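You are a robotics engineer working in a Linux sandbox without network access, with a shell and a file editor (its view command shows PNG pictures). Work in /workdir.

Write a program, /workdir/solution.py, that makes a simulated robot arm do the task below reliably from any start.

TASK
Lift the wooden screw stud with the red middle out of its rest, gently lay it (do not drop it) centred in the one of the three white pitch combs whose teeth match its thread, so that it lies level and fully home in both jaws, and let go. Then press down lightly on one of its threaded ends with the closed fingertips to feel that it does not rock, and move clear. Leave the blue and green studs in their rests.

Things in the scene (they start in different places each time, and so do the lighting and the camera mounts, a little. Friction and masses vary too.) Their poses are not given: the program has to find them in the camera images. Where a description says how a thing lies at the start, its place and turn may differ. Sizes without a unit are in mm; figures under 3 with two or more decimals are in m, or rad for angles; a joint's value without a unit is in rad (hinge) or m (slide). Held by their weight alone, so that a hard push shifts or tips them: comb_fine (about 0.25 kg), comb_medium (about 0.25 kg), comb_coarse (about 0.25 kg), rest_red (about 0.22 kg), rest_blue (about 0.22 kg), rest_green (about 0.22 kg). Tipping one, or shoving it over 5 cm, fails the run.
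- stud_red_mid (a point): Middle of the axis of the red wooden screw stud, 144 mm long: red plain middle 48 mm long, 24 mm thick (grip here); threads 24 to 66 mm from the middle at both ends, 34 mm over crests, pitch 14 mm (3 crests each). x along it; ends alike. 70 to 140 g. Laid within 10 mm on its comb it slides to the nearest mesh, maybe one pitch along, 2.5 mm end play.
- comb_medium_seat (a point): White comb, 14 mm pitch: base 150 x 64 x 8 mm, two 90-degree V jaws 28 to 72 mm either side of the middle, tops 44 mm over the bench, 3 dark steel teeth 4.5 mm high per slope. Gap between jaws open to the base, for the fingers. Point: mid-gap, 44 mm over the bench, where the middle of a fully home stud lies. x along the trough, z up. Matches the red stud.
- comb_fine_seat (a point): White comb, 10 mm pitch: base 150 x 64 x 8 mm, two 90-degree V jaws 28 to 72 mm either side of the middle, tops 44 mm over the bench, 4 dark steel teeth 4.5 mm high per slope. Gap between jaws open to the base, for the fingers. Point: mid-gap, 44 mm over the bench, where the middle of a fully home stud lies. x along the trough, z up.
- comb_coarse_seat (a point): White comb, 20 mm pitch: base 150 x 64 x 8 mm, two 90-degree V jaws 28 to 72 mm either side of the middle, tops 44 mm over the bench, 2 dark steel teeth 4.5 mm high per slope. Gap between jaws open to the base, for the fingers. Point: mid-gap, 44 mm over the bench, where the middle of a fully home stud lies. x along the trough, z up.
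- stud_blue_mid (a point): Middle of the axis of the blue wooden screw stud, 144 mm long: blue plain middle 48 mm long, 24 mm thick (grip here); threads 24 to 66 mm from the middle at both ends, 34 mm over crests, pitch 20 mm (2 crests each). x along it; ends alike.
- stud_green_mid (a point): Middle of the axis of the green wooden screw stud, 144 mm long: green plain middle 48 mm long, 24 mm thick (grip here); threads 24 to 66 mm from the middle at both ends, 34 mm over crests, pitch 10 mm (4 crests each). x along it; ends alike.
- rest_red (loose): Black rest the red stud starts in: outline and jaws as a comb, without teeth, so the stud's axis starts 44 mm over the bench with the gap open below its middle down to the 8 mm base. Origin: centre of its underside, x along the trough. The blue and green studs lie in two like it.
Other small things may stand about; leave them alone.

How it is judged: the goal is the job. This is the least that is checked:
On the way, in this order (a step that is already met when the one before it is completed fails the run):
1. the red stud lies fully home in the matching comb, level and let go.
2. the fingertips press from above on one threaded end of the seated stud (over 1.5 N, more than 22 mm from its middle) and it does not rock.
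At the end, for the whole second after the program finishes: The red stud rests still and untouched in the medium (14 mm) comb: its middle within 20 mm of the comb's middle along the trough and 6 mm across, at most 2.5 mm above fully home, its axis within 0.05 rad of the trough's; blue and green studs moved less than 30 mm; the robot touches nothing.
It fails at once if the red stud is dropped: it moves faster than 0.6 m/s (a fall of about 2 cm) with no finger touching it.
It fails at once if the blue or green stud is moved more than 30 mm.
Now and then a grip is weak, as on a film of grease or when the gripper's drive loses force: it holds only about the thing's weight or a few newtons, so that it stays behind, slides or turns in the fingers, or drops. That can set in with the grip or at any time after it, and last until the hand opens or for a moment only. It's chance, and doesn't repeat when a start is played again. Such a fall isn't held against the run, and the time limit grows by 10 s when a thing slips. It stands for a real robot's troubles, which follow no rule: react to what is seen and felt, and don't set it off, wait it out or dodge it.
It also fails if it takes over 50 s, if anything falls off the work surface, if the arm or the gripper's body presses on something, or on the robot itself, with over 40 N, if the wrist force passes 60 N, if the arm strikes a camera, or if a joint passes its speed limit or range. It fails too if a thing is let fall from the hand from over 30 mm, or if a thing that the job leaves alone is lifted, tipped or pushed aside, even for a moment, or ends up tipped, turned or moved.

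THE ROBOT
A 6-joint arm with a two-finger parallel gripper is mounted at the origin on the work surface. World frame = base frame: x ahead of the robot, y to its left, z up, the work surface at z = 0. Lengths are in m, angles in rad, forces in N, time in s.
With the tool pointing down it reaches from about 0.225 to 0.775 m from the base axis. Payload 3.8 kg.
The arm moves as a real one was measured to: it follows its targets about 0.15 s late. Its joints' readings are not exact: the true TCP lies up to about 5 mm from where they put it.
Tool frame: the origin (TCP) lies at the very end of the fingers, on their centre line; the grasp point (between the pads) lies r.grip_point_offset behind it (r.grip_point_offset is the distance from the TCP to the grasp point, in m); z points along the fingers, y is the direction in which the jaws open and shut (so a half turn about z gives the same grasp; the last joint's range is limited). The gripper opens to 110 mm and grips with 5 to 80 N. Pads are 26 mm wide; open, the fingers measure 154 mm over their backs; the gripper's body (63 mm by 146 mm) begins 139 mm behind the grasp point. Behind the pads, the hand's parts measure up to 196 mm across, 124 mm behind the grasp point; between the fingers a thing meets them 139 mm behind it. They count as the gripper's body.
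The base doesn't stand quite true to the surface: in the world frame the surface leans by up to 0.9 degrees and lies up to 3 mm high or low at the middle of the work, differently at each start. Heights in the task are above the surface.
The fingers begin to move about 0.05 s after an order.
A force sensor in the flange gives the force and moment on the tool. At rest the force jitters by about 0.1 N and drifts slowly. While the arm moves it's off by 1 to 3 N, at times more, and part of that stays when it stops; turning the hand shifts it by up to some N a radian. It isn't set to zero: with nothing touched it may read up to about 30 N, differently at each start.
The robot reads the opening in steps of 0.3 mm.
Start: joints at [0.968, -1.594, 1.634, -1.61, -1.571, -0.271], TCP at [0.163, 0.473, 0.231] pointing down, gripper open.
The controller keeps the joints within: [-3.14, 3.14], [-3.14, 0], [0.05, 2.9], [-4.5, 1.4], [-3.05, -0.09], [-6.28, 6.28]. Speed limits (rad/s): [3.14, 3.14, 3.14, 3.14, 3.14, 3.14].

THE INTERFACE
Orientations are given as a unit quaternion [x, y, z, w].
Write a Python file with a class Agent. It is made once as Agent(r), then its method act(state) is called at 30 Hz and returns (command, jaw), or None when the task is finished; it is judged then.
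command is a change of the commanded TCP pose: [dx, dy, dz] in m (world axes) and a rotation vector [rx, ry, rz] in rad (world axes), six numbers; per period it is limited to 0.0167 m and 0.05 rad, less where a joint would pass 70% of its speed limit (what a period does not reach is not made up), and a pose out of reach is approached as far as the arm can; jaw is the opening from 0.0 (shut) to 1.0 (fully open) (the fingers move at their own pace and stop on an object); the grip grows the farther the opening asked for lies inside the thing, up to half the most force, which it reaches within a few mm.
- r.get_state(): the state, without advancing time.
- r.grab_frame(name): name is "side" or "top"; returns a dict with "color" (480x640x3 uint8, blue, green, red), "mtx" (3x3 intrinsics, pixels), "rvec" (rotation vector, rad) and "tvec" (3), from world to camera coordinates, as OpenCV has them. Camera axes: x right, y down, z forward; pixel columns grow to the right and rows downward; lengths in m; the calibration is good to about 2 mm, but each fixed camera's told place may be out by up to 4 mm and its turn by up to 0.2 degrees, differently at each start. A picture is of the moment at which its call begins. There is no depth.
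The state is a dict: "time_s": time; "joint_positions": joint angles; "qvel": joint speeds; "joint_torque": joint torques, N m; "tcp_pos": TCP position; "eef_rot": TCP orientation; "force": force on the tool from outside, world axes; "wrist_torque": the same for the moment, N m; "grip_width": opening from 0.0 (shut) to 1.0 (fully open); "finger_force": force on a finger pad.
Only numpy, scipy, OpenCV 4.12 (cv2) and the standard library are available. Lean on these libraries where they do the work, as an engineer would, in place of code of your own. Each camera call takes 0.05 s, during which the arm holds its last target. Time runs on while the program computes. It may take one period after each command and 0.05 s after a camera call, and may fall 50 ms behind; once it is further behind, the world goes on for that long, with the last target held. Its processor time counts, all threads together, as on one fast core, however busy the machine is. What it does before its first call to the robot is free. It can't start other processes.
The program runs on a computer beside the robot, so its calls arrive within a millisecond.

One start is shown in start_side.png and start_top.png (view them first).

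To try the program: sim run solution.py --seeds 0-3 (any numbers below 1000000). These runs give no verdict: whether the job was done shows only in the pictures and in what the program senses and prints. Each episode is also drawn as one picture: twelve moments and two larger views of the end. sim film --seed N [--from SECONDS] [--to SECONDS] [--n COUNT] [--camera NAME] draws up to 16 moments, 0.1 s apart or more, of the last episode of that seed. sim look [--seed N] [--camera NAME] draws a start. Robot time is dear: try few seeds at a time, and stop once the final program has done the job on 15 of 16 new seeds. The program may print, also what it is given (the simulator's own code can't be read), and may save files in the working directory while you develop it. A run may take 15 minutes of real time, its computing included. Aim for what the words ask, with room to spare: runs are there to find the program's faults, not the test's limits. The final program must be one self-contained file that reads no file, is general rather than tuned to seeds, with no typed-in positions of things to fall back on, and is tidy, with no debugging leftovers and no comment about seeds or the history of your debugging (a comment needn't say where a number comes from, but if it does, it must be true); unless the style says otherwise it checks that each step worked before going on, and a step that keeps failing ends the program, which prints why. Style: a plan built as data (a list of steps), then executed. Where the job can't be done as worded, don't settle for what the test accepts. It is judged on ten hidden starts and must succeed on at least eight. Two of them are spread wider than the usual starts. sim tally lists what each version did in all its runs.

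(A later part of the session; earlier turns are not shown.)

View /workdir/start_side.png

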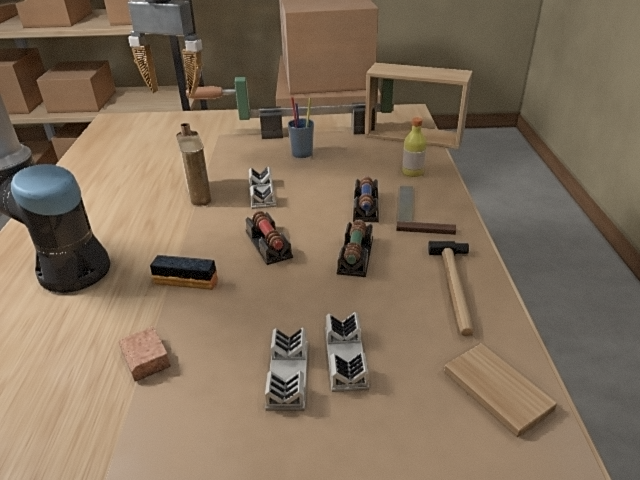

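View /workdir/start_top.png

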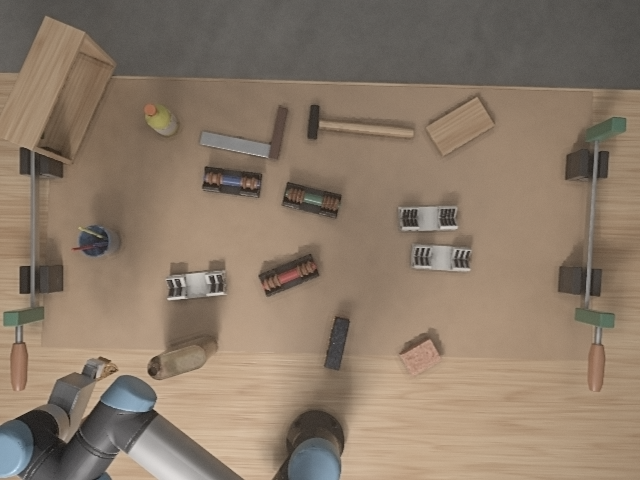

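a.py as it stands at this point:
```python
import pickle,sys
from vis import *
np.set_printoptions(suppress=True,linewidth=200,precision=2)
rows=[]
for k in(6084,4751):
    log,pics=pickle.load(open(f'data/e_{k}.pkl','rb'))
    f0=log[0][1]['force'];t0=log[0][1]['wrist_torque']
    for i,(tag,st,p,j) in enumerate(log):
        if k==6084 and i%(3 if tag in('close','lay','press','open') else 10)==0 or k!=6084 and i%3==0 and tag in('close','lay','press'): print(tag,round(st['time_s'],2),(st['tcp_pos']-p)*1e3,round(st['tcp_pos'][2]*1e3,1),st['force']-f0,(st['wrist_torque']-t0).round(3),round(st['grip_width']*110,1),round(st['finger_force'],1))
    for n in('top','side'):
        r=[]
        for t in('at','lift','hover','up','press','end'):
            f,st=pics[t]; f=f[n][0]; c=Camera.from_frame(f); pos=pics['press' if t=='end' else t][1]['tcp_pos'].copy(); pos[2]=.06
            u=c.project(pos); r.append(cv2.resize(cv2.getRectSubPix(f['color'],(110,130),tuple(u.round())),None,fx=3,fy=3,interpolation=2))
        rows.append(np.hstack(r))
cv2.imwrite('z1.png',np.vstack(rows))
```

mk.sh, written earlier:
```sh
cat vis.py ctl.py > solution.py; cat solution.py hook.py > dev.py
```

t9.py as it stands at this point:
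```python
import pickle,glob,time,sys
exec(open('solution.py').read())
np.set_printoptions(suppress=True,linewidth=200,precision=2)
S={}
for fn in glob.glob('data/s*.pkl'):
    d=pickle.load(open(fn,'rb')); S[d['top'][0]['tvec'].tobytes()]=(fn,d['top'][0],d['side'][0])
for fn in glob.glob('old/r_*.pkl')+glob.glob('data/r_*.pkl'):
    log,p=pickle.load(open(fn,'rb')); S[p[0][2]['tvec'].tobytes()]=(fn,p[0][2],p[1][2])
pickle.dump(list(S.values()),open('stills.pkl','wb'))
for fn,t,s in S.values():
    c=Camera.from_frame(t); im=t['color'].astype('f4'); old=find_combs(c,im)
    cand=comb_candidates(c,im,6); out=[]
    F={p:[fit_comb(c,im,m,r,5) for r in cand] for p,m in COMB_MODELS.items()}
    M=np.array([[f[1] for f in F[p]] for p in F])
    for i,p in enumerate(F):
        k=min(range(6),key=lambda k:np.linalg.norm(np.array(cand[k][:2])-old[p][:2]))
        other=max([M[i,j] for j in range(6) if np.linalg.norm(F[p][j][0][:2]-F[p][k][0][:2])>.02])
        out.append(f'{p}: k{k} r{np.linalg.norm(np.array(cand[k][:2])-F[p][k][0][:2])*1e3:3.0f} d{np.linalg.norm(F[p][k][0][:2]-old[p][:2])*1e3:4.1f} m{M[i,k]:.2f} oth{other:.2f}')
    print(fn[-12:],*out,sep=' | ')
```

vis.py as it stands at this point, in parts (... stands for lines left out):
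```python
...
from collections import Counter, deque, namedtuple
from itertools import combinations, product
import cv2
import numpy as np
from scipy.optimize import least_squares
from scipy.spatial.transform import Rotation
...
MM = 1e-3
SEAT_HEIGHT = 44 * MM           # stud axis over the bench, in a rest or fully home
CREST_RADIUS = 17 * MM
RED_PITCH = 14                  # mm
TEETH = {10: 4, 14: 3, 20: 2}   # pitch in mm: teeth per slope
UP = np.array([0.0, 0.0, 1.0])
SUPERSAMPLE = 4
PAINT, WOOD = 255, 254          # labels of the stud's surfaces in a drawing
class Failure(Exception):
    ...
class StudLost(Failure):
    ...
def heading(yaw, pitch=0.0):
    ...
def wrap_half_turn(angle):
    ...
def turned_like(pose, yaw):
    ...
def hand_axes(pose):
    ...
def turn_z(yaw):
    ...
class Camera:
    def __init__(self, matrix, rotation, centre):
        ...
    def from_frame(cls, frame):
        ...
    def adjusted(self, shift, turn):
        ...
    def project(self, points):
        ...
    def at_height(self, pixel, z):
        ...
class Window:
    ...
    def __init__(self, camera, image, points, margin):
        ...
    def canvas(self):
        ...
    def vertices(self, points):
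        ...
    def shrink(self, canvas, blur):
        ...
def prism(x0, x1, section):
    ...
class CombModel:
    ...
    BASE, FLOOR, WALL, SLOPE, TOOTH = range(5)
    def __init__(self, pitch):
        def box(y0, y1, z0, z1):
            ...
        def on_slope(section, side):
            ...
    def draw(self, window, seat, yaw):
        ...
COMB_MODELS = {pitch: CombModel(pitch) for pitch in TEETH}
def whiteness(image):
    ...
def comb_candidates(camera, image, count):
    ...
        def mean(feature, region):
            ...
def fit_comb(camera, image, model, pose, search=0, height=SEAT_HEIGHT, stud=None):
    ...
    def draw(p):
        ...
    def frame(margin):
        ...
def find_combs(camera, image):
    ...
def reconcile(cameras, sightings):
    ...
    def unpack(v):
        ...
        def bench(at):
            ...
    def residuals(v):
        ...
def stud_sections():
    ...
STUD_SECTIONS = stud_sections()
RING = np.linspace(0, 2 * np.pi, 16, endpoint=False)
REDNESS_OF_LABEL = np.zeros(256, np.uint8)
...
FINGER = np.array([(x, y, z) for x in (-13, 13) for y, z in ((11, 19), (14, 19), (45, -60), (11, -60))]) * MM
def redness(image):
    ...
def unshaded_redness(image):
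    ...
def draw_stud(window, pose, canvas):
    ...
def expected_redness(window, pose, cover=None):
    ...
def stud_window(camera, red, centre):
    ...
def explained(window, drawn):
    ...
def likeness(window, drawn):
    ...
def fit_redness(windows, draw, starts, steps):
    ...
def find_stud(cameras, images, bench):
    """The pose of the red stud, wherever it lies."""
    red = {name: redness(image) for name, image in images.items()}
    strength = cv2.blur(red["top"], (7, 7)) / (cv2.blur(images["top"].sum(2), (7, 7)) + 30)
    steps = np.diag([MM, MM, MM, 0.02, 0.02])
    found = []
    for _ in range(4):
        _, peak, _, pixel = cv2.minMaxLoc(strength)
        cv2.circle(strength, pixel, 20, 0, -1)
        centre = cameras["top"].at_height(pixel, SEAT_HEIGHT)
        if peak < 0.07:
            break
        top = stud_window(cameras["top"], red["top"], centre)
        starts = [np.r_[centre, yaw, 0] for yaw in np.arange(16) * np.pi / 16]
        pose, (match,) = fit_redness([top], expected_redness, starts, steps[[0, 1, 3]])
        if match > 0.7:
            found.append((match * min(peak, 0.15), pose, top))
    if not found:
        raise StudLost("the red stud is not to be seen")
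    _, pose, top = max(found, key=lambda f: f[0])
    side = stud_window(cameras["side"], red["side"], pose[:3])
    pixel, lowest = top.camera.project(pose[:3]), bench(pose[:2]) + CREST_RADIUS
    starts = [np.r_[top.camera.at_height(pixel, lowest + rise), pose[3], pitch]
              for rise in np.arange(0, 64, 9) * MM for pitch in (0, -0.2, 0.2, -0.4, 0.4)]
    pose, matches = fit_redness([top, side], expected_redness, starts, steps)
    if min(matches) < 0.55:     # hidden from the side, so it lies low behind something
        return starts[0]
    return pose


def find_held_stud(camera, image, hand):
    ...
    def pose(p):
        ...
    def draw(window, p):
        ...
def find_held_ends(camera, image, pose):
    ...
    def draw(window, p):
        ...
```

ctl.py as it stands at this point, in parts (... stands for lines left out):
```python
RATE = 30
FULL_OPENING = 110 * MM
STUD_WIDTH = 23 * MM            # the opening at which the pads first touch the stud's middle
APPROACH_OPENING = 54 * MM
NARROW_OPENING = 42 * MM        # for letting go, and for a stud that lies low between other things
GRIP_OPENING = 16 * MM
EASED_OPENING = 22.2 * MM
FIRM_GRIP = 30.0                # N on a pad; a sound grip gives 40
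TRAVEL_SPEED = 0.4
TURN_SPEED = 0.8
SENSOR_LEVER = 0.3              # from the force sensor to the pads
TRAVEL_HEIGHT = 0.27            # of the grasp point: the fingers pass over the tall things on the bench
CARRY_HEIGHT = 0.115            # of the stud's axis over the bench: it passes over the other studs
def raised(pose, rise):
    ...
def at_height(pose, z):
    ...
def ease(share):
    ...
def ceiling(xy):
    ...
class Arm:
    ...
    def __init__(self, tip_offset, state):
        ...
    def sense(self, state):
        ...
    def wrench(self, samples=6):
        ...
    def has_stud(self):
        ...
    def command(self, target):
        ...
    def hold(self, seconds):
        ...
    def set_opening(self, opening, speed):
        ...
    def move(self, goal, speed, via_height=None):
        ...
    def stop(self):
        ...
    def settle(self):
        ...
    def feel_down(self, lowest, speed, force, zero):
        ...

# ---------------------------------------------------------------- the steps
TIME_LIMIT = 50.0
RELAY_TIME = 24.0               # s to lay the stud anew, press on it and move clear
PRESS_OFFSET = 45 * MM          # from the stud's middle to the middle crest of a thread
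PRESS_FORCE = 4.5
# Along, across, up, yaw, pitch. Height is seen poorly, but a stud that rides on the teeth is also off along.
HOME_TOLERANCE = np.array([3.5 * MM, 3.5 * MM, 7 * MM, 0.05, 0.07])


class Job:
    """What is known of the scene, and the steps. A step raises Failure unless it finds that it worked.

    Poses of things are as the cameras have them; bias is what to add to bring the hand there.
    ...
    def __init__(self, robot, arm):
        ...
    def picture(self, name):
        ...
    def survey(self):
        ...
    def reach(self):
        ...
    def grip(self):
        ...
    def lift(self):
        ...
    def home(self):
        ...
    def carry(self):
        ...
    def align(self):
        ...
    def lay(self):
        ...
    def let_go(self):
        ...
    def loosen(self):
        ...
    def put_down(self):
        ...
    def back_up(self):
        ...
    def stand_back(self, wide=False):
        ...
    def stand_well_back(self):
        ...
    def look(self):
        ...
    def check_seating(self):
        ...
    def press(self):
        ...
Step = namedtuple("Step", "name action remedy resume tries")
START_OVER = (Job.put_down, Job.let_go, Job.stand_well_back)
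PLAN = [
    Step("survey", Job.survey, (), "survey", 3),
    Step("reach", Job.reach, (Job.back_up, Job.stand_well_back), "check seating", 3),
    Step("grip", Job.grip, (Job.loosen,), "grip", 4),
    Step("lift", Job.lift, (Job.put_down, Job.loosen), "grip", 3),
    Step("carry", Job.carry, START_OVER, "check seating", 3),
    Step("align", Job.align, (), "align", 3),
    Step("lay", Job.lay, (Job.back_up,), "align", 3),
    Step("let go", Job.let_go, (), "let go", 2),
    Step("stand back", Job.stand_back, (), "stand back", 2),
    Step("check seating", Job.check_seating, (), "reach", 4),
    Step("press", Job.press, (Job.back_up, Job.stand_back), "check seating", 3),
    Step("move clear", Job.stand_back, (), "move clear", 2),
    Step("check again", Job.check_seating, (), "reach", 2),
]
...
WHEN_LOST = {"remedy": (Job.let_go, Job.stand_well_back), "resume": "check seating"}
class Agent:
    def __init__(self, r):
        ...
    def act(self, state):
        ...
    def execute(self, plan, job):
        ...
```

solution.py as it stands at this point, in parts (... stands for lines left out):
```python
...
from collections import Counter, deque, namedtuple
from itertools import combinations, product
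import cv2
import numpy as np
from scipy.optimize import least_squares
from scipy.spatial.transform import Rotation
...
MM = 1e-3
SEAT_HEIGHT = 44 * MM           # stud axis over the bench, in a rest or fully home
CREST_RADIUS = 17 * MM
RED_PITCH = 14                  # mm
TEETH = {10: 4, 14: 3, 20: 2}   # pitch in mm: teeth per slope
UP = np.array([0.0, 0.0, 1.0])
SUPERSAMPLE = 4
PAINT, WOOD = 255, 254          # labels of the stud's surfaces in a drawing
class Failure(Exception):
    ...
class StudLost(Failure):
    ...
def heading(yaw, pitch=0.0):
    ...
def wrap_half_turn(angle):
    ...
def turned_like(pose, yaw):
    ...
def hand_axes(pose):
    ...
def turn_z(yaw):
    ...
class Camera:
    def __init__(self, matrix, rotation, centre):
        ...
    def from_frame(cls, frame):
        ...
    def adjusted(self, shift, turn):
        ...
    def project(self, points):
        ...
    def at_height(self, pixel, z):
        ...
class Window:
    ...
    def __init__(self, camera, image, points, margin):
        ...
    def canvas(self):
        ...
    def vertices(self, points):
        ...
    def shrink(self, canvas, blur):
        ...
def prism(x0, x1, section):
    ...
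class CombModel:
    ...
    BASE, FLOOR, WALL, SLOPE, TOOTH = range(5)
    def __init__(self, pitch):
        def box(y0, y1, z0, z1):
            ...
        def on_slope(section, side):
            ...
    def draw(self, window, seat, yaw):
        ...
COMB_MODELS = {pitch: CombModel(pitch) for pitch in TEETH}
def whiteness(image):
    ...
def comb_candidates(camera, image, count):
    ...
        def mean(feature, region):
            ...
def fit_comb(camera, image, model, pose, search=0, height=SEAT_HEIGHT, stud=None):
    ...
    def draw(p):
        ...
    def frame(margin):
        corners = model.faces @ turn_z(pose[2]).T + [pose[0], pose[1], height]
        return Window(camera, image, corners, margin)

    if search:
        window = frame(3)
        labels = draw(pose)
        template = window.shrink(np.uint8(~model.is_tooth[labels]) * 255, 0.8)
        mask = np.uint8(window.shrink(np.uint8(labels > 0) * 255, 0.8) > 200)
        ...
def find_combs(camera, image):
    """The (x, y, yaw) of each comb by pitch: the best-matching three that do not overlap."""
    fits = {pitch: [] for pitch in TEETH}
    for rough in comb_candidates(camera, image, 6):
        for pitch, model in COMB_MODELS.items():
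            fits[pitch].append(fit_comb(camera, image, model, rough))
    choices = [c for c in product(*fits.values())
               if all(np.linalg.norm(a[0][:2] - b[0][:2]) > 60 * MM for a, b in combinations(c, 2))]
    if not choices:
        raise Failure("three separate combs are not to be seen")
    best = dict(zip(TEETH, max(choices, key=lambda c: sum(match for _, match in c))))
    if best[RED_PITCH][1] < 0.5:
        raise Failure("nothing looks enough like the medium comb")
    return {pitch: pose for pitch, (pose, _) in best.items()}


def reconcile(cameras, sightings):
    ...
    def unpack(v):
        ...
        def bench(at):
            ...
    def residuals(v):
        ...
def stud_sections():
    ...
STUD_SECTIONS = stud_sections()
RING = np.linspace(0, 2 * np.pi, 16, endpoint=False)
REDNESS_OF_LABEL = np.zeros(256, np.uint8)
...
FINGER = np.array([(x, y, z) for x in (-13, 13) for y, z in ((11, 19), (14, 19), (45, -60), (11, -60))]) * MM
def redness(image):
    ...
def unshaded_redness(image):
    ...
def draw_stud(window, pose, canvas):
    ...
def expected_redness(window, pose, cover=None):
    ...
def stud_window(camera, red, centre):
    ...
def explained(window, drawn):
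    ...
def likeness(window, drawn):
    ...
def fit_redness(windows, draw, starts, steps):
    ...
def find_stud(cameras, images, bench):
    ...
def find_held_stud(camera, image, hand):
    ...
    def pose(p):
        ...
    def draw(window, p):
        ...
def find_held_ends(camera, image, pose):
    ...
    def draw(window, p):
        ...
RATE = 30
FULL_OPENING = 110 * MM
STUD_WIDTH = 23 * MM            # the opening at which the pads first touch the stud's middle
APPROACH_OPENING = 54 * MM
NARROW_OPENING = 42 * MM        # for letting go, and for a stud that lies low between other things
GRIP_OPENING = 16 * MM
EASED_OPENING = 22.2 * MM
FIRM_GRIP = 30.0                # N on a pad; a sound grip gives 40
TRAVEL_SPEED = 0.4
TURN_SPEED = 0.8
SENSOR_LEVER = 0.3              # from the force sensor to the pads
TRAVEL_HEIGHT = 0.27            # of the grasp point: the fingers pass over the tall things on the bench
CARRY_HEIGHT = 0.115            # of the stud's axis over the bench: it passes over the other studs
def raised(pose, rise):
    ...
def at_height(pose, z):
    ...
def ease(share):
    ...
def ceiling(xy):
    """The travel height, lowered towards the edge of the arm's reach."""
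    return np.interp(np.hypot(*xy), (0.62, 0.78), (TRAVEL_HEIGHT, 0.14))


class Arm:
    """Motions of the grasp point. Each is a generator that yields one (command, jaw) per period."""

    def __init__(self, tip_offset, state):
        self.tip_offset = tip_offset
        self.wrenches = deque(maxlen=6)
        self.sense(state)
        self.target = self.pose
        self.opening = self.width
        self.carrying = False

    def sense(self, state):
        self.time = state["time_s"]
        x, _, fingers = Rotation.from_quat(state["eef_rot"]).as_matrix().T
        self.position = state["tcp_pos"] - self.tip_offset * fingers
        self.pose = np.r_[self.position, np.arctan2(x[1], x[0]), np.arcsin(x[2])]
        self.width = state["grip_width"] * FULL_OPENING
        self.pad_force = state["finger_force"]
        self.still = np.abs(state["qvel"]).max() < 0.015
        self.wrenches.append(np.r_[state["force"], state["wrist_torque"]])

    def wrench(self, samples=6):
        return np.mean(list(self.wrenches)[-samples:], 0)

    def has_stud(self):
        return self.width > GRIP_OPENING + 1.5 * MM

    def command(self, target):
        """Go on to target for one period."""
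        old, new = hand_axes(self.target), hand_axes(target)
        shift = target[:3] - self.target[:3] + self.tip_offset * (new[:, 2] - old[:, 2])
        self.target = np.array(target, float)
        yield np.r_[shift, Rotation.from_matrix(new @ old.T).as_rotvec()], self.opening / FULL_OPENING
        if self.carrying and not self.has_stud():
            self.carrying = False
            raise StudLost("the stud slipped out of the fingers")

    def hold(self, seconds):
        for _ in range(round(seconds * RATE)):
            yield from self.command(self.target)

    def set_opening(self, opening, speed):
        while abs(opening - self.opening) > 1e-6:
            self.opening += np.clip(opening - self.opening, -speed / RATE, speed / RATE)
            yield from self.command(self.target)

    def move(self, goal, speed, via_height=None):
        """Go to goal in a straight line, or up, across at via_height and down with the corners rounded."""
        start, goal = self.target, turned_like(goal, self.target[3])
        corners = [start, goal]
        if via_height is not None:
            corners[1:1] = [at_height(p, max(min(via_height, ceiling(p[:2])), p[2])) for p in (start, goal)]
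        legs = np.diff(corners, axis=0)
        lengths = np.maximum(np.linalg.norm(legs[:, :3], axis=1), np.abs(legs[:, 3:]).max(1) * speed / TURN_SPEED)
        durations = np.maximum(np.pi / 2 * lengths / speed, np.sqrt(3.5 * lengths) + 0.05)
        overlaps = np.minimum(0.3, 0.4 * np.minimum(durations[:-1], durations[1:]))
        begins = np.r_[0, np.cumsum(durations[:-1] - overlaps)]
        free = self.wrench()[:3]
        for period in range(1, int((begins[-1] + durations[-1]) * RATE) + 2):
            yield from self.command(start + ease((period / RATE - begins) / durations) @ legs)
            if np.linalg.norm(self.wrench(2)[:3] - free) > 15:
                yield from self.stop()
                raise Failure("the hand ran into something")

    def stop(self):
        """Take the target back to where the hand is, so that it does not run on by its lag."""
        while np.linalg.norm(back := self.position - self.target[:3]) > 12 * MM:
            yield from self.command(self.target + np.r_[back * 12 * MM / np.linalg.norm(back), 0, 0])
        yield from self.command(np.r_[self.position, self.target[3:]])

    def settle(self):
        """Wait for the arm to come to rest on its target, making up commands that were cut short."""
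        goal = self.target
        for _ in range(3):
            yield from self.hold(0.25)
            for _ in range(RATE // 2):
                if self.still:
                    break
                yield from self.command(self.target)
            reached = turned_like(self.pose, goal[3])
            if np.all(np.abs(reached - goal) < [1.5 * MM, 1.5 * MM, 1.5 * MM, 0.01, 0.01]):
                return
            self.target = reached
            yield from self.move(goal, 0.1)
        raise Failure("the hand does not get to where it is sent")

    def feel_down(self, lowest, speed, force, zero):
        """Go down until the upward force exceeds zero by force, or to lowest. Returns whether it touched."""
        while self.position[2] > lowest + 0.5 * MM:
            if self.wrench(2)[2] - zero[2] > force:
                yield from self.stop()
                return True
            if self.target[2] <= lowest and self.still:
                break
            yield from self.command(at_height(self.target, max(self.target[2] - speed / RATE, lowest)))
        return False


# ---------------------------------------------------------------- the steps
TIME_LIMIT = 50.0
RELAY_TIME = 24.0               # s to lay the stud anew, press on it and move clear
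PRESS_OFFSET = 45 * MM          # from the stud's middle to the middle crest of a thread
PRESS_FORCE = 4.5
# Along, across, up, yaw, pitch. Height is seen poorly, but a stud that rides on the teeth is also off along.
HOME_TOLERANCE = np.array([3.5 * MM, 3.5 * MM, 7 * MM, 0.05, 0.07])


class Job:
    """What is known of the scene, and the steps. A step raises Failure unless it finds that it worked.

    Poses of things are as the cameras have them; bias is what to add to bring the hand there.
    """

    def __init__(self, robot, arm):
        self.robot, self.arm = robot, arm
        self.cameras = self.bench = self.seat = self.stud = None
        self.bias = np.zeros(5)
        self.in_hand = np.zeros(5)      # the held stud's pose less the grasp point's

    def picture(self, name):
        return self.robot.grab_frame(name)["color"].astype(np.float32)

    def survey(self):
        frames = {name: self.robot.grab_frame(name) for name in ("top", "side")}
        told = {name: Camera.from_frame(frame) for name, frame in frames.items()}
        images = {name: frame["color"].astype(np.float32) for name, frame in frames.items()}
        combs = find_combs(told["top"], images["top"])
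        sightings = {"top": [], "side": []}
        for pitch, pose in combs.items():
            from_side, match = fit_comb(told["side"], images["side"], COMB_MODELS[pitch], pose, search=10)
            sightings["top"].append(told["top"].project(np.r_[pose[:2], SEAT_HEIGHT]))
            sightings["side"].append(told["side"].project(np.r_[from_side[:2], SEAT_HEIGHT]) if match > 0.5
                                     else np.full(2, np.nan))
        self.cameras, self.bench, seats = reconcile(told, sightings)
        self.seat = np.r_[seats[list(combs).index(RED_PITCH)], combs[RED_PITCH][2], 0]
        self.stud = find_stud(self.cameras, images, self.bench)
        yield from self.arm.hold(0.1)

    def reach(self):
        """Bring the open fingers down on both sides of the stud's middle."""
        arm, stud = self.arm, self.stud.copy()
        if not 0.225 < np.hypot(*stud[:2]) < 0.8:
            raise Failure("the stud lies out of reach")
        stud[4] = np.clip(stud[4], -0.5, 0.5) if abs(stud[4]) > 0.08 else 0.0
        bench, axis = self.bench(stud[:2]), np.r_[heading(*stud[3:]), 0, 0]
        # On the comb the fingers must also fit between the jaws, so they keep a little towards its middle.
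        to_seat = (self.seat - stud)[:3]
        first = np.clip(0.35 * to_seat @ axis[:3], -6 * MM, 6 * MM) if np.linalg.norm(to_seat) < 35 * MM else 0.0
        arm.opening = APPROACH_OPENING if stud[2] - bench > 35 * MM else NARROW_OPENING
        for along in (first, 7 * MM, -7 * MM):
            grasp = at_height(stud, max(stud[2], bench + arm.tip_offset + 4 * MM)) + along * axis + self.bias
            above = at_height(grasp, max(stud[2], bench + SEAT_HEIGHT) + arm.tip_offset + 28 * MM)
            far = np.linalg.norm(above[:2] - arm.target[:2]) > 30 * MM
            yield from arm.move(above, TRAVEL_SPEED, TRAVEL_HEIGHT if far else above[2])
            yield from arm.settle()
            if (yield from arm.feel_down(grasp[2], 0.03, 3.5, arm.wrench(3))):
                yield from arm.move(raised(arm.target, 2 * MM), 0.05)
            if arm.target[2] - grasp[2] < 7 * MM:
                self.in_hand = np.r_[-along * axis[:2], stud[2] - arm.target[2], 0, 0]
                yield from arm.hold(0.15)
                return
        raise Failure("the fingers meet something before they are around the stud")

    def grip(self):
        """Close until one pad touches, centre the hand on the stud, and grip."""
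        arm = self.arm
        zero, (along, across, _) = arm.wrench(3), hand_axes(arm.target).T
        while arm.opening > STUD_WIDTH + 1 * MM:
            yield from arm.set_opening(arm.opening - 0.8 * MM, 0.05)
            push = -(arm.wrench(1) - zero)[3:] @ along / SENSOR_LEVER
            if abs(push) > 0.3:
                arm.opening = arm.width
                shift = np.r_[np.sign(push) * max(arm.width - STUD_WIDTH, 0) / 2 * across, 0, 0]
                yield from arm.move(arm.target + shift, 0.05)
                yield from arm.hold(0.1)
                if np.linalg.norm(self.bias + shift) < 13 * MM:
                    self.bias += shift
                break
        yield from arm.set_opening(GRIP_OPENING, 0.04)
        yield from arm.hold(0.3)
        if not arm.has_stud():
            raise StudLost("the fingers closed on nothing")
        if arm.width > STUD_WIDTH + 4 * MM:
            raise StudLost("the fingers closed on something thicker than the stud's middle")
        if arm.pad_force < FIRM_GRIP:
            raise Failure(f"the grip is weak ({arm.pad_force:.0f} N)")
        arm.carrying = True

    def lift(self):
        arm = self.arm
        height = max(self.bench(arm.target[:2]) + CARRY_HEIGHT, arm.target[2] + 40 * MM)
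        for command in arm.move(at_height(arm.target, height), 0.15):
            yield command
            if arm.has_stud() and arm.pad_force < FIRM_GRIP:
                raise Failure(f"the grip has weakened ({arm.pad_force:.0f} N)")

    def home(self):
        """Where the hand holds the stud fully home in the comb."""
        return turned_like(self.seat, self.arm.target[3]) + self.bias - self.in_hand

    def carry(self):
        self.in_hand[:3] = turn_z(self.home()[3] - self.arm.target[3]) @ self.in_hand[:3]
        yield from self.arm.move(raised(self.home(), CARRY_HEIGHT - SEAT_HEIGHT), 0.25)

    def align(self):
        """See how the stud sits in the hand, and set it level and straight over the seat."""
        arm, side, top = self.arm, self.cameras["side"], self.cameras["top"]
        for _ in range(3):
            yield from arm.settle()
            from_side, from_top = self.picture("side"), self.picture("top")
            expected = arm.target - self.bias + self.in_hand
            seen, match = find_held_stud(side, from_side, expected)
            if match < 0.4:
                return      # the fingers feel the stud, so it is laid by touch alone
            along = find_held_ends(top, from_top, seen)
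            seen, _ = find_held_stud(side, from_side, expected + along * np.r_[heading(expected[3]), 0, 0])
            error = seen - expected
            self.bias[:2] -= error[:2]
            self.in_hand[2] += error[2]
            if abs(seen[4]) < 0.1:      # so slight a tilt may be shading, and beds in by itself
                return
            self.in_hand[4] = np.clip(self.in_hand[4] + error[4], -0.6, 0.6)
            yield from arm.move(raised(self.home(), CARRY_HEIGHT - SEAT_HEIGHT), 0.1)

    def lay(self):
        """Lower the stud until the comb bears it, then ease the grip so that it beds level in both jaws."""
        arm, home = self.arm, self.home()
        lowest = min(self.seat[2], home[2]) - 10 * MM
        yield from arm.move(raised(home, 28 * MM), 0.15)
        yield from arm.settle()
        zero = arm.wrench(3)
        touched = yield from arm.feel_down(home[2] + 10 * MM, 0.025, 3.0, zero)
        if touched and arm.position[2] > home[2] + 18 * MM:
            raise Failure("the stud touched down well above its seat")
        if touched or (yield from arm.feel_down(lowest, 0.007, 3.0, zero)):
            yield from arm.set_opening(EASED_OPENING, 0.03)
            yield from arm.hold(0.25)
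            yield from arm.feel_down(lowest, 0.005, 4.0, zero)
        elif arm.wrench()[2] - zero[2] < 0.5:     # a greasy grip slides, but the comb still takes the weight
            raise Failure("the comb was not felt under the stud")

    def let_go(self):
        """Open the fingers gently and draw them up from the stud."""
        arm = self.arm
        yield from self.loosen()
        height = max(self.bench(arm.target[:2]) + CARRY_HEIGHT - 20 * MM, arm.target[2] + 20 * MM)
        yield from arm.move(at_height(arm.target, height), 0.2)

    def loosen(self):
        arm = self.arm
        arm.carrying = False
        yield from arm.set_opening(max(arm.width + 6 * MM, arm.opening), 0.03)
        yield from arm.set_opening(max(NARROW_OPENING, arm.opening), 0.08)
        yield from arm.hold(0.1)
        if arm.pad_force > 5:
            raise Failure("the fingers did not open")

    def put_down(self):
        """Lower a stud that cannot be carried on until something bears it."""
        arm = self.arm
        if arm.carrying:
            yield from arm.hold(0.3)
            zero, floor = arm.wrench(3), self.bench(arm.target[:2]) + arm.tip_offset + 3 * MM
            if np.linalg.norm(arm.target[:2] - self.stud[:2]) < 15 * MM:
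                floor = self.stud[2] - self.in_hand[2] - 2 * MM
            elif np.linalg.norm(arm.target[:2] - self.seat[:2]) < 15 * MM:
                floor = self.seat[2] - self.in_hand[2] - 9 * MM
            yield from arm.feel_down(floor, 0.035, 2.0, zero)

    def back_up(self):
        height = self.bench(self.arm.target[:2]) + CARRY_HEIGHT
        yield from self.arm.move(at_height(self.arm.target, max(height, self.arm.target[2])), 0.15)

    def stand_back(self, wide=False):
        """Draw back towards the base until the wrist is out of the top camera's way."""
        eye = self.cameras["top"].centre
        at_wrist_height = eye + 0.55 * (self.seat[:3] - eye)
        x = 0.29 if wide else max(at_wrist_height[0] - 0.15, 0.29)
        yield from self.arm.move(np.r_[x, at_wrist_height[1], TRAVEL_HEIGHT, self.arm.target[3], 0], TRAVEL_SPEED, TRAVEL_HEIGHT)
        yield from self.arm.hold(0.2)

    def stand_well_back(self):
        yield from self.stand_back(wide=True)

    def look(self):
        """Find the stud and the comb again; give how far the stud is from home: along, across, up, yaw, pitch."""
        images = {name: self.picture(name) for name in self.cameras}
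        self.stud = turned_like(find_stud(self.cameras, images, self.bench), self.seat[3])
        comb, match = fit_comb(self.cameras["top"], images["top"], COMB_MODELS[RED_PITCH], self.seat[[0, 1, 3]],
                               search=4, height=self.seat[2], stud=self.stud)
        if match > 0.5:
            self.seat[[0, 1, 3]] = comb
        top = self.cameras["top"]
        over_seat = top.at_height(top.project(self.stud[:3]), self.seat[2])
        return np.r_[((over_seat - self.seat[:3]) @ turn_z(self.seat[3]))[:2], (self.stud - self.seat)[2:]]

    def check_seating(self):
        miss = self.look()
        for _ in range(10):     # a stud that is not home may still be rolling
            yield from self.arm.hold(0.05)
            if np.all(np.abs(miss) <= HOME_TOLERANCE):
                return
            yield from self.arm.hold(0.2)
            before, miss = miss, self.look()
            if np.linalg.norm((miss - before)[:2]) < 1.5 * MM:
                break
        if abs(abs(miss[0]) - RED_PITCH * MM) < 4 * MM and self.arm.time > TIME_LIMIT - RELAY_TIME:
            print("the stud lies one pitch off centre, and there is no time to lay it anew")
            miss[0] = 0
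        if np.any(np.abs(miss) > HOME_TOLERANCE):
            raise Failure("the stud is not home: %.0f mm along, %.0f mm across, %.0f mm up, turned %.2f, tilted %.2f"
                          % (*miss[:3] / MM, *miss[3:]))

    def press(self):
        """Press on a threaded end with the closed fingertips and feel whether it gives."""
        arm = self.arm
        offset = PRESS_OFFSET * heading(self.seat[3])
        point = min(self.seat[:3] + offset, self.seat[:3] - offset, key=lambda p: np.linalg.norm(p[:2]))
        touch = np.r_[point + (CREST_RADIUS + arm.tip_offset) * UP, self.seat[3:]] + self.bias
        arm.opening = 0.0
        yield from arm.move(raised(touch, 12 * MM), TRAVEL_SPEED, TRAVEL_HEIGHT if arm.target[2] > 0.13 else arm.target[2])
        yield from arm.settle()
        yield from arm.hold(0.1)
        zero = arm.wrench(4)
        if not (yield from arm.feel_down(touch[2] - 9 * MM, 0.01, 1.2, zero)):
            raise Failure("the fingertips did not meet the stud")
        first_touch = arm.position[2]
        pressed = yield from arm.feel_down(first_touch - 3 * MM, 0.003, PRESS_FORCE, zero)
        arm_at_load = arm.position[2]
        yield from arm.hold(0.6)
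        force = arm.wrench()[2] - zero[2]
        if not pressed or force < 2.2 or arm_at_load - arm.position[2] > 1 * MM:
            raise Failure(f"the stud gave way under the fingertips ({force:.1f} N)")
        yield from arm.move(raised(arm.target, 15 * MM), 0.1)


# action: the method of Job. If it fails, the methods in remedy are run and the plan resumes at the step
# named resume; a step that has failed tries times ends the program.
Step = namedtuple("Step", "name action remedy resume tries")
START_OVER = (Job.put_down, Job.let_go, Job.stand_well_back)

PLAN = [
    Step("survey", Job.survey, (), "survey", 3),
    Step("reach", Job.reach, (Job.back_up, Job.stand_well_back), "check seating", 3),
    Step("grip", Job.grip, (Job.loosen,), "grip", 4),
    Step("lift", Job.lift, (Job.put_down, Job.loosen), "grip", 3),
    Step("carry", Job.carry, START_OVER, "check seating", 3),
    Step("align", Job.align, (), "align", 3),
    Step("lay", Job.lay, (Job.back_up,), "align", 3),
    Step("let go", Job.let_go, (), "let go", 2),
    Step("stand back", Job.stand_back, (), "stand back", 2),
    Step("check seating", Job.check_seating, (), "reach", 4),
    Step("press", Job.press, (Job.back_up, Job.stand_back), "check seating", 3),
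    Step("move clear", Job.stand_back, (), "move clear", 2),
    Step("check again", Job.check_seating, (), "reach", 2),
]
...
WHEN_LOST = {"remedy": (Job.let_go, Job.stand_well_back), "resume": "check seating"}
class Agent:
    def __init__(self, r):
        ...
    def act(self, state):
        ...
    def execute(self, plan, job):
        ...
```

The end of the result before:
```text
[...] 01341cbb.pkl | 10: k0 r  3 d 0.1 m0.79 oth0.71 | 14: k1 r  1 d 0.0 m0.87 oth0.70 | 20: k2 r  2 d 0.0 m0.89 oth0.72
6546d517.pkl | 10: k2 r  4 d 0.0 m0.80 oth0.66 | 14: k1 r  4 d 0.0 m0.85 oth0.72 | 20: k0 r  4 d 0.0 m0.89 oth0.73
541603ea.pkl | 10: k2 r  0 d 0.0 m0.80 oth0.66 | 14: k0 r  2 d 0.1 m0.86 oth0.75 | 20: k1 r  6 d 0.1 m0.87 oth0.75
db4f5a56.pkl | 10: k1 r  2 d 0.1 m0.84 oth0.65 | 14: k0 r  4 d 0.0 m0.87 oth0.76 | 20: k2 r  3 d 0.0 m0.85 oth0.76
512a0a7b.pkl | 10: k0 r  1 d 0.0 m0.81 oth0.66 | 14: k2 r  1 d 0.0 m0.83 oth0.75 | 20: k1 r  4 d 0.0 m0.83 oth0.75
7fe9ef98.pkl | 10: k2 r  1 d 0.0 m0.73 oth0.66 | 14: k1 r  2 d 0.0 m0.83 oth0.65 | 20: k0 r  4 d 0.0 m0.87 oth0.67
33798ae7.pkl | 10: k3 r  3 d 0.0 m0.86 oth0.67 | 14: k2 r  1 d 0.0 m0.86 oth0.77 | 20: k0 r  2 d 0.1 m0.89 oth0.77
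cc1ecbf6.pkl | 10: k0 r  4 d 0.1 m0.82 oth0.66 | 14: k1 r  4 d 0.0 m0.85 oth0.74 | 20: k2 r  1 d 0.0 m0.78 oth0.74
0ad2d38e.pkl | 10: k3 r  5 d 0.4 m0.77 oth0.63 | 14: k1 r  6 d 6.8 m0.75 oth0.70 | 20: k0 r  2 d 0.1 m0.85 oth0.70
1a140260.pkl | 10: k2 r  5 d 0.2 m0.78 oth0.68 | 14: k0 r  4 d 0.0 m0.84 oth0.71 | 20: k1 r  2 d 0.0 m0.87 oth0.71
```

```bash
cd /workdir; python3 - <<'E'
def rep(a,b):
    global s
    assert a in s,a
    s=s.replace(a,b)
s=open('vis.py').read()
rep("comb_candidates(camera, image, 6)","comb_candidates(camera, image, 8)")
rep("fit_comb(camera, image, model, rough))","fit_comb(camera, image, model, rough, search=5))")
rep("np.uint8(labels > 0) * 255, 0.8) > 200","np.uint8((labels > 0) & (labels < WOOD)) * 255, 0.8) > 200")
open('vis.py','w').write(s)
s=open('ctl.py').read()
rep("search=4, height","search=8, height")
open('ctl.py','w').write(s)
E
sh mk.sh; cat > t10.py <<'E'
import pickle,glob
exec(open('solution.py').read())
from multiprocessing import Pool
np.set_printoptions(suppress=True,linewidth=200,precision=1)
class R:
    def grab_frame(s,n): return s.d[n]
class A:
    def hold(s,t): return []
def sv(t,s):
    r=R(); r.d={'top':t,'side':s}; j=Job(r,A()); list(j.survey()); return j
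def one(x):
    fn,t,s=x; j=sv(t,s); out=[]; rng=np.random.default_rng(0)
    for g in([.55]*3,[1.3]*3,[.92,1,1.08],[1.08,1,.92],[1,1.05,1],[1,.95,1]):
        f=lambda a:{**a,'color':np.clip(a['color']*np.array(g)+rng.normal(0,2,a['color'].shape),0,255).astype('u1')}
        try:
            k=sv(f(t),f(s)); out.append([np.abs(k.seat-j.seat)[:3].max()*1e3,np.abs(k.stud-j.stud)[:3].max()*1e3,abs(wrap_half_turn(k.stud[3]-j.stud[3]))*100,abs(k.stud[4])*100])
        except Failure as e: print(fn,g,e); out.append([99]*4)
    return out
def lk(fn):
    log,p=pickle.load(open(fn,'rb')); j=sv(p[0][2],p[1][2]); P=[q for q in p if q[0]=='check_seating']
    if P: j.robot.d={q[1]:q[2] for q in P[-2:]}; s0=j.seat.copy(); m=j.look(); return np.r_[m,(j.seat-s0)[:2]]*1e3
with Pool(4) as P:
    o=np.array(P.map(one,pickle.load(open('stills.pkl','rb')))); print(o.max(0)); print(np.percentile(o,90,axis=0))
    print(np.array([r for r in P.map(lk,glob.glob('old/r_*')+glob.glob('data/r_*')) if r is not None]))
E
python3 t10.py
```

```text
data/s10.pkl [0.55, 0.55, 0.55] the red stud is not to be seen
data/s5.pkl [0.55, 0.55, 0.55] the red stud is not to be seen
old/r_eca8feb1.pkl [0.55, 0.55, 0.55] the red stud is not to be seen
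data/s13.pkl [0.55, 0.55, 0.55] the red stud is not to be seen
data/s16.pkl [0.55, 0.55, 0.55] the red stud is not to be seen
data/r_6f69a672.pkl [0.55, 0.55, 0.55] the red stud is not to be seen
[[99.  99.  99.  99. ]
 [ 0.4  0.9  0.5  3.8]
 [ 0.5  1.6  1.1  4.5]
 [ 0.1  0.8  0.8  3.8]
 [ 0.5  1.7  1.4  4.9]
 [ 0.1  5.7  2.1 12.6]]
[[99.  99.  99.  99. ]
 [ 0.2  0.5  0.3  2.5]
 [ 0.1  0.7  0.6  3.8]
 [ 0.1  0.5  0.3  2.9]
 [ 0.1  1.   0.7  3. ]
 [ 0.1  2.2  1.3  6.1]]
[[ -0.1   1.    1.3  10.4  28.6   0.6   0.8]
 [  1.1   0.2  -0.3   2.   -8.5  -0.3   0.1]
 [  0.2   0.3   0.3  14.1  13.6   0.9   2.4]
 [ -0.    0.4   0.3   8.7  -4.5   0.6  -0.3]
 [  1.8   0.3   1.1   7.9   8.5  -0.7  -0.1]
 [ -0.2   1.5   0.9   3.2  -7.4   0.9  -0.3]
 [ -0.5  -0.   -0.9   7.1  13.    0.1  -0.5]
 [  0.5  -0.   -0.1   6.7 -10.4  -0.5  -0.3]
 [ -1.   -0.   -0.4   0.7   6.4  -0.   -1. ]
 [  1.3   0.6   0.2   3.2  -1.4  -0.1   0.3]
 [  2.1   0.6   0.1  10.5 -12.3   0.6   0.4]
 [ 11.4   0.6   0.2   5.7 -28.8   1.3  -3.7]
 [  2.2   0.1  -1.    0.6 -16.1  -0.8   0.5]
 [  1.8   0.1   0.8   7.4 -11.8  -0.8   0.1]
 [  0.5   0.    0.2   4.2   5.5  -0.4  -0.1]
 [  1.1  -0.2   1.    4.4  -2.5  -0.8   2.5]
 [ -1.2   0.    0.5  11.8  30.3  -1.   -0. ]
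 [  0.5   0.3   0.3   6.2  -1.7  -0.1  -0.4]
 [  0.6   0.    0.6   0.2 -14.   -0.5  -0.7]
 [ -0.9   0.2   4.2   7.1   9.   -0.4   0.1]
 [ -1.3  -0.1  -0.7   5.9   4.6   0.   -0.7]
 [  1.5   0.4  -0.5   6.4 -24.3  -0.   -0.4]
 [  2.4  -0.    0.1  10.2  10.6   0.2   0.1]
 [ -1.4   0.   -0.2  11.8  20.   -0.5  -0.6]
 [  1.4  -0.3   0.1   1.7 -19.5   0.5   0.2]
 [ -1.8  -0.    2.8  -3.1  -7.5  -0.5  -2.9]
 [ -1.1   0.6   0.5  10.5  -5.    0.3  -0.4]
 [  1.3  -0.   -0.1   6.5 -26.8  -0.5   0.6]
 [  1.8  -0.2   1.2   1.5  -7.2  -0.7  -0.2]
 [  0.5  -0.1  -0.4   9.5   4.9  -1.1   1.7]
 [ -1.   -0.2   3.3  -0.9   3.   -1.4   2.9]]
```

```bash
cd /workdir; python3 - <<'E'
def rep(a,b):
    global s
    assert a in s,a
    s=s.replace(a,b)
s=open('vis.py').read()
rep('''    red = {name: redness(image) for name, image in images.items()}
    strength = cv2.blur(red["top"], (7, 7)) / (cv2.blur(images["top"].sum(2), (7, 7)) + 30)
''','''    images = {name: image * np.float32(180 / np.percentile(image[::8, ::8, 2], 70)) for name, image in images.items()}
    red = {name: redness(image) for name, image in images.items()}
    strength = cv2.blur(red["top"], (7, 7)) / (cv2.blur(images["top"].sum(2), (7, 7)) + 30)
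''')
rep("match > 0.7:","match > 0.6:")
open('vis.py','w').write(s)
s=open('ctl.py').read()
rep("[3.5 * MM, 3.5 * MM, 7","[4.2 * MM, 4 * MM, 7")
open('ctl.py','w').write(s)
E
sh mk.sh; python3 t10.py | head -14
for v in "fa 0.012 0.45 0.02" "fb 0.056 0.0 0.0"; do set -- $v
cat dev.py - > $1.py <<E
_once=[1]; _c=PLAN[4].action
def _f(j):
    if _once:
        _once.pop(); a=j.arm; y=j.seat[3]
        yield from a.move(np.r_[(j.seat[:3]+j.bias[:3]+heading(y+np.pi/2)*$2+heading(y)*$4)[:2],.115,y+$3,0],.25); yield from a.hold(.4); yield from a.feel_down(.02,.035,2,a.wrench()); yield from j.loosen(); raise StudLost('staged')
    yield from _c(j)
PLAN[4]=PLAN[4]._replace(action=_f)
E
done; sim run fa.py --seeds 8; sim run fb.py --seeds 13
```

```text
[[ 0.5  1.2  1.7  4.3]
 [ 0.4  0.8  0.7  3.4]
 [ 0.5  1.2  0.9  4.2]
 [ 0.1  0.9  0.9  3.7]
 [ 0.5  1.5  1.4  4.5]
 [ 0.1  4.9  2.2 11.9]]
[[0.1 1.  0.6 3.2]
 [0.2 0.4 0.3 2.7]
 [0.1 0.8 0.7 3.4]
 [0.1 0.6 0.4 2.7]
 [0.1 1.1 0.7 3. ]
 [0.1 2.1 1.3 6.2]]
[[ -0.1   1.1   1.3  10.   28.6   0.6   0.8]
 [  1.    0.3  -0.2   2.3  -8.8  -0.3   0.1]
seed 8: ran (38.89 s, 1.52 s of it while the program computed)
  peaks (forces smoothed over 0.04 s; joint_speed as a share of its limit): {'wrist_N': 8.18, 'joint_speed': 0.38}
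  printed:
     [1.0] survey seat [ 637.6  -32.7   43.5 1507.2    0. ] stud [ 518.5  -82.6   44.3 1528.8  -11.6]
     [8.5] grip bias [ 5.7 -0.2]
    13.0 s, carry: staged
     [15.8] look miss [ 15.9  13.3  11.9 243.9 107.2] comb moved [-0.5  0.4  4.7]
     [16.3] look miss [ 16.   13.4  11.9 246.4 105.3] comb moved [-0.   0.  -0.7]
    16.3 s, check seating: the stud is not home: 16 mm along, 13 mm across, 12 mm up, turned 0.25, tilted 0.11
     [22.4] grip bias [ 5.7 -0.2]
       ends -0.7
     [23.9] align bias [ 4.7 -0.9] inhand [0.6 0. ]
     [27.9] lay z-home 1.5
     [30.6] look miss [  0.8   0.3  -0.3   4.  -16.5] comb moved [ 0.2 -0.7 -4.8]
     [37.3] look miss [  0.6   0.3  -0.2   4.1 -15.1] comb moved [ 0.  -0.  -0.1]
    done at 37.6 s: the red stud is home in the medium comb and does not rock
       KEY 60ca160c dFz reach 1.5 grip 0.6 lay 5.7 press 6.2
seed 8 drawn, picture: /workdir/pics/film_66_8.png
1 run
seed 13: ran (42.34 s, 1.24 s of it while the program computed)
  peaks (forces smoothed over 0.04 s; joint_speed as a share of its limit): {'wrist_N': 6.53, 'joint_speed': 0.35}
  printed:
     [1.0] survey seat [ 559.8  -18.1   43.2 1321.7    0. ] stud [ 651.6  229.3   44.2 1878.    30.2]
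     [8.1] grip bias [-1.1 -0.4]
    14.5 s, carry: staged
     [17.1] look miss [  1.3  66.  -25.8   1.9 -11.5] comb moved [ 3.9 -1.  -0.7]
     [17.6] look miss [  1.4  66.  -26.1   3.1 -11. ] comb moved [0.  0.  0.1]
    17.6 s, check seating: the stud is not home: 1 mm along, 66 mm across, -26 mm up, turned 0.00, tilted -0.01
    23.7 s, grip: the grip is weak (12 N)
     [25.7] grip bias [ 1.2 -0.9]
       ends 0.3
     [27.5] align bias [ 0.4 -0.6] inhand [-4.2  0. ]
     [31.4] lay z-home 1.1
     [34.1] look miss [ 0.   0.5 -0.3  3.1  2.1] comb moved [-0.6  0.5 -0.9]
     [40.8] look miss [ 0.1  0.5 -0.3  2.4  2.8] comb moved [-0.1 -0.   1. ]
    done at 41.0 s: the red stud is home in the medium comb and does not rock
       KEY 9014c713 dFz reach 1.4 grip 0.7 lay 8.7 press 6.2
seed 13 drawn, picture: /workdir/pics/film_67_13.png
1 run
```

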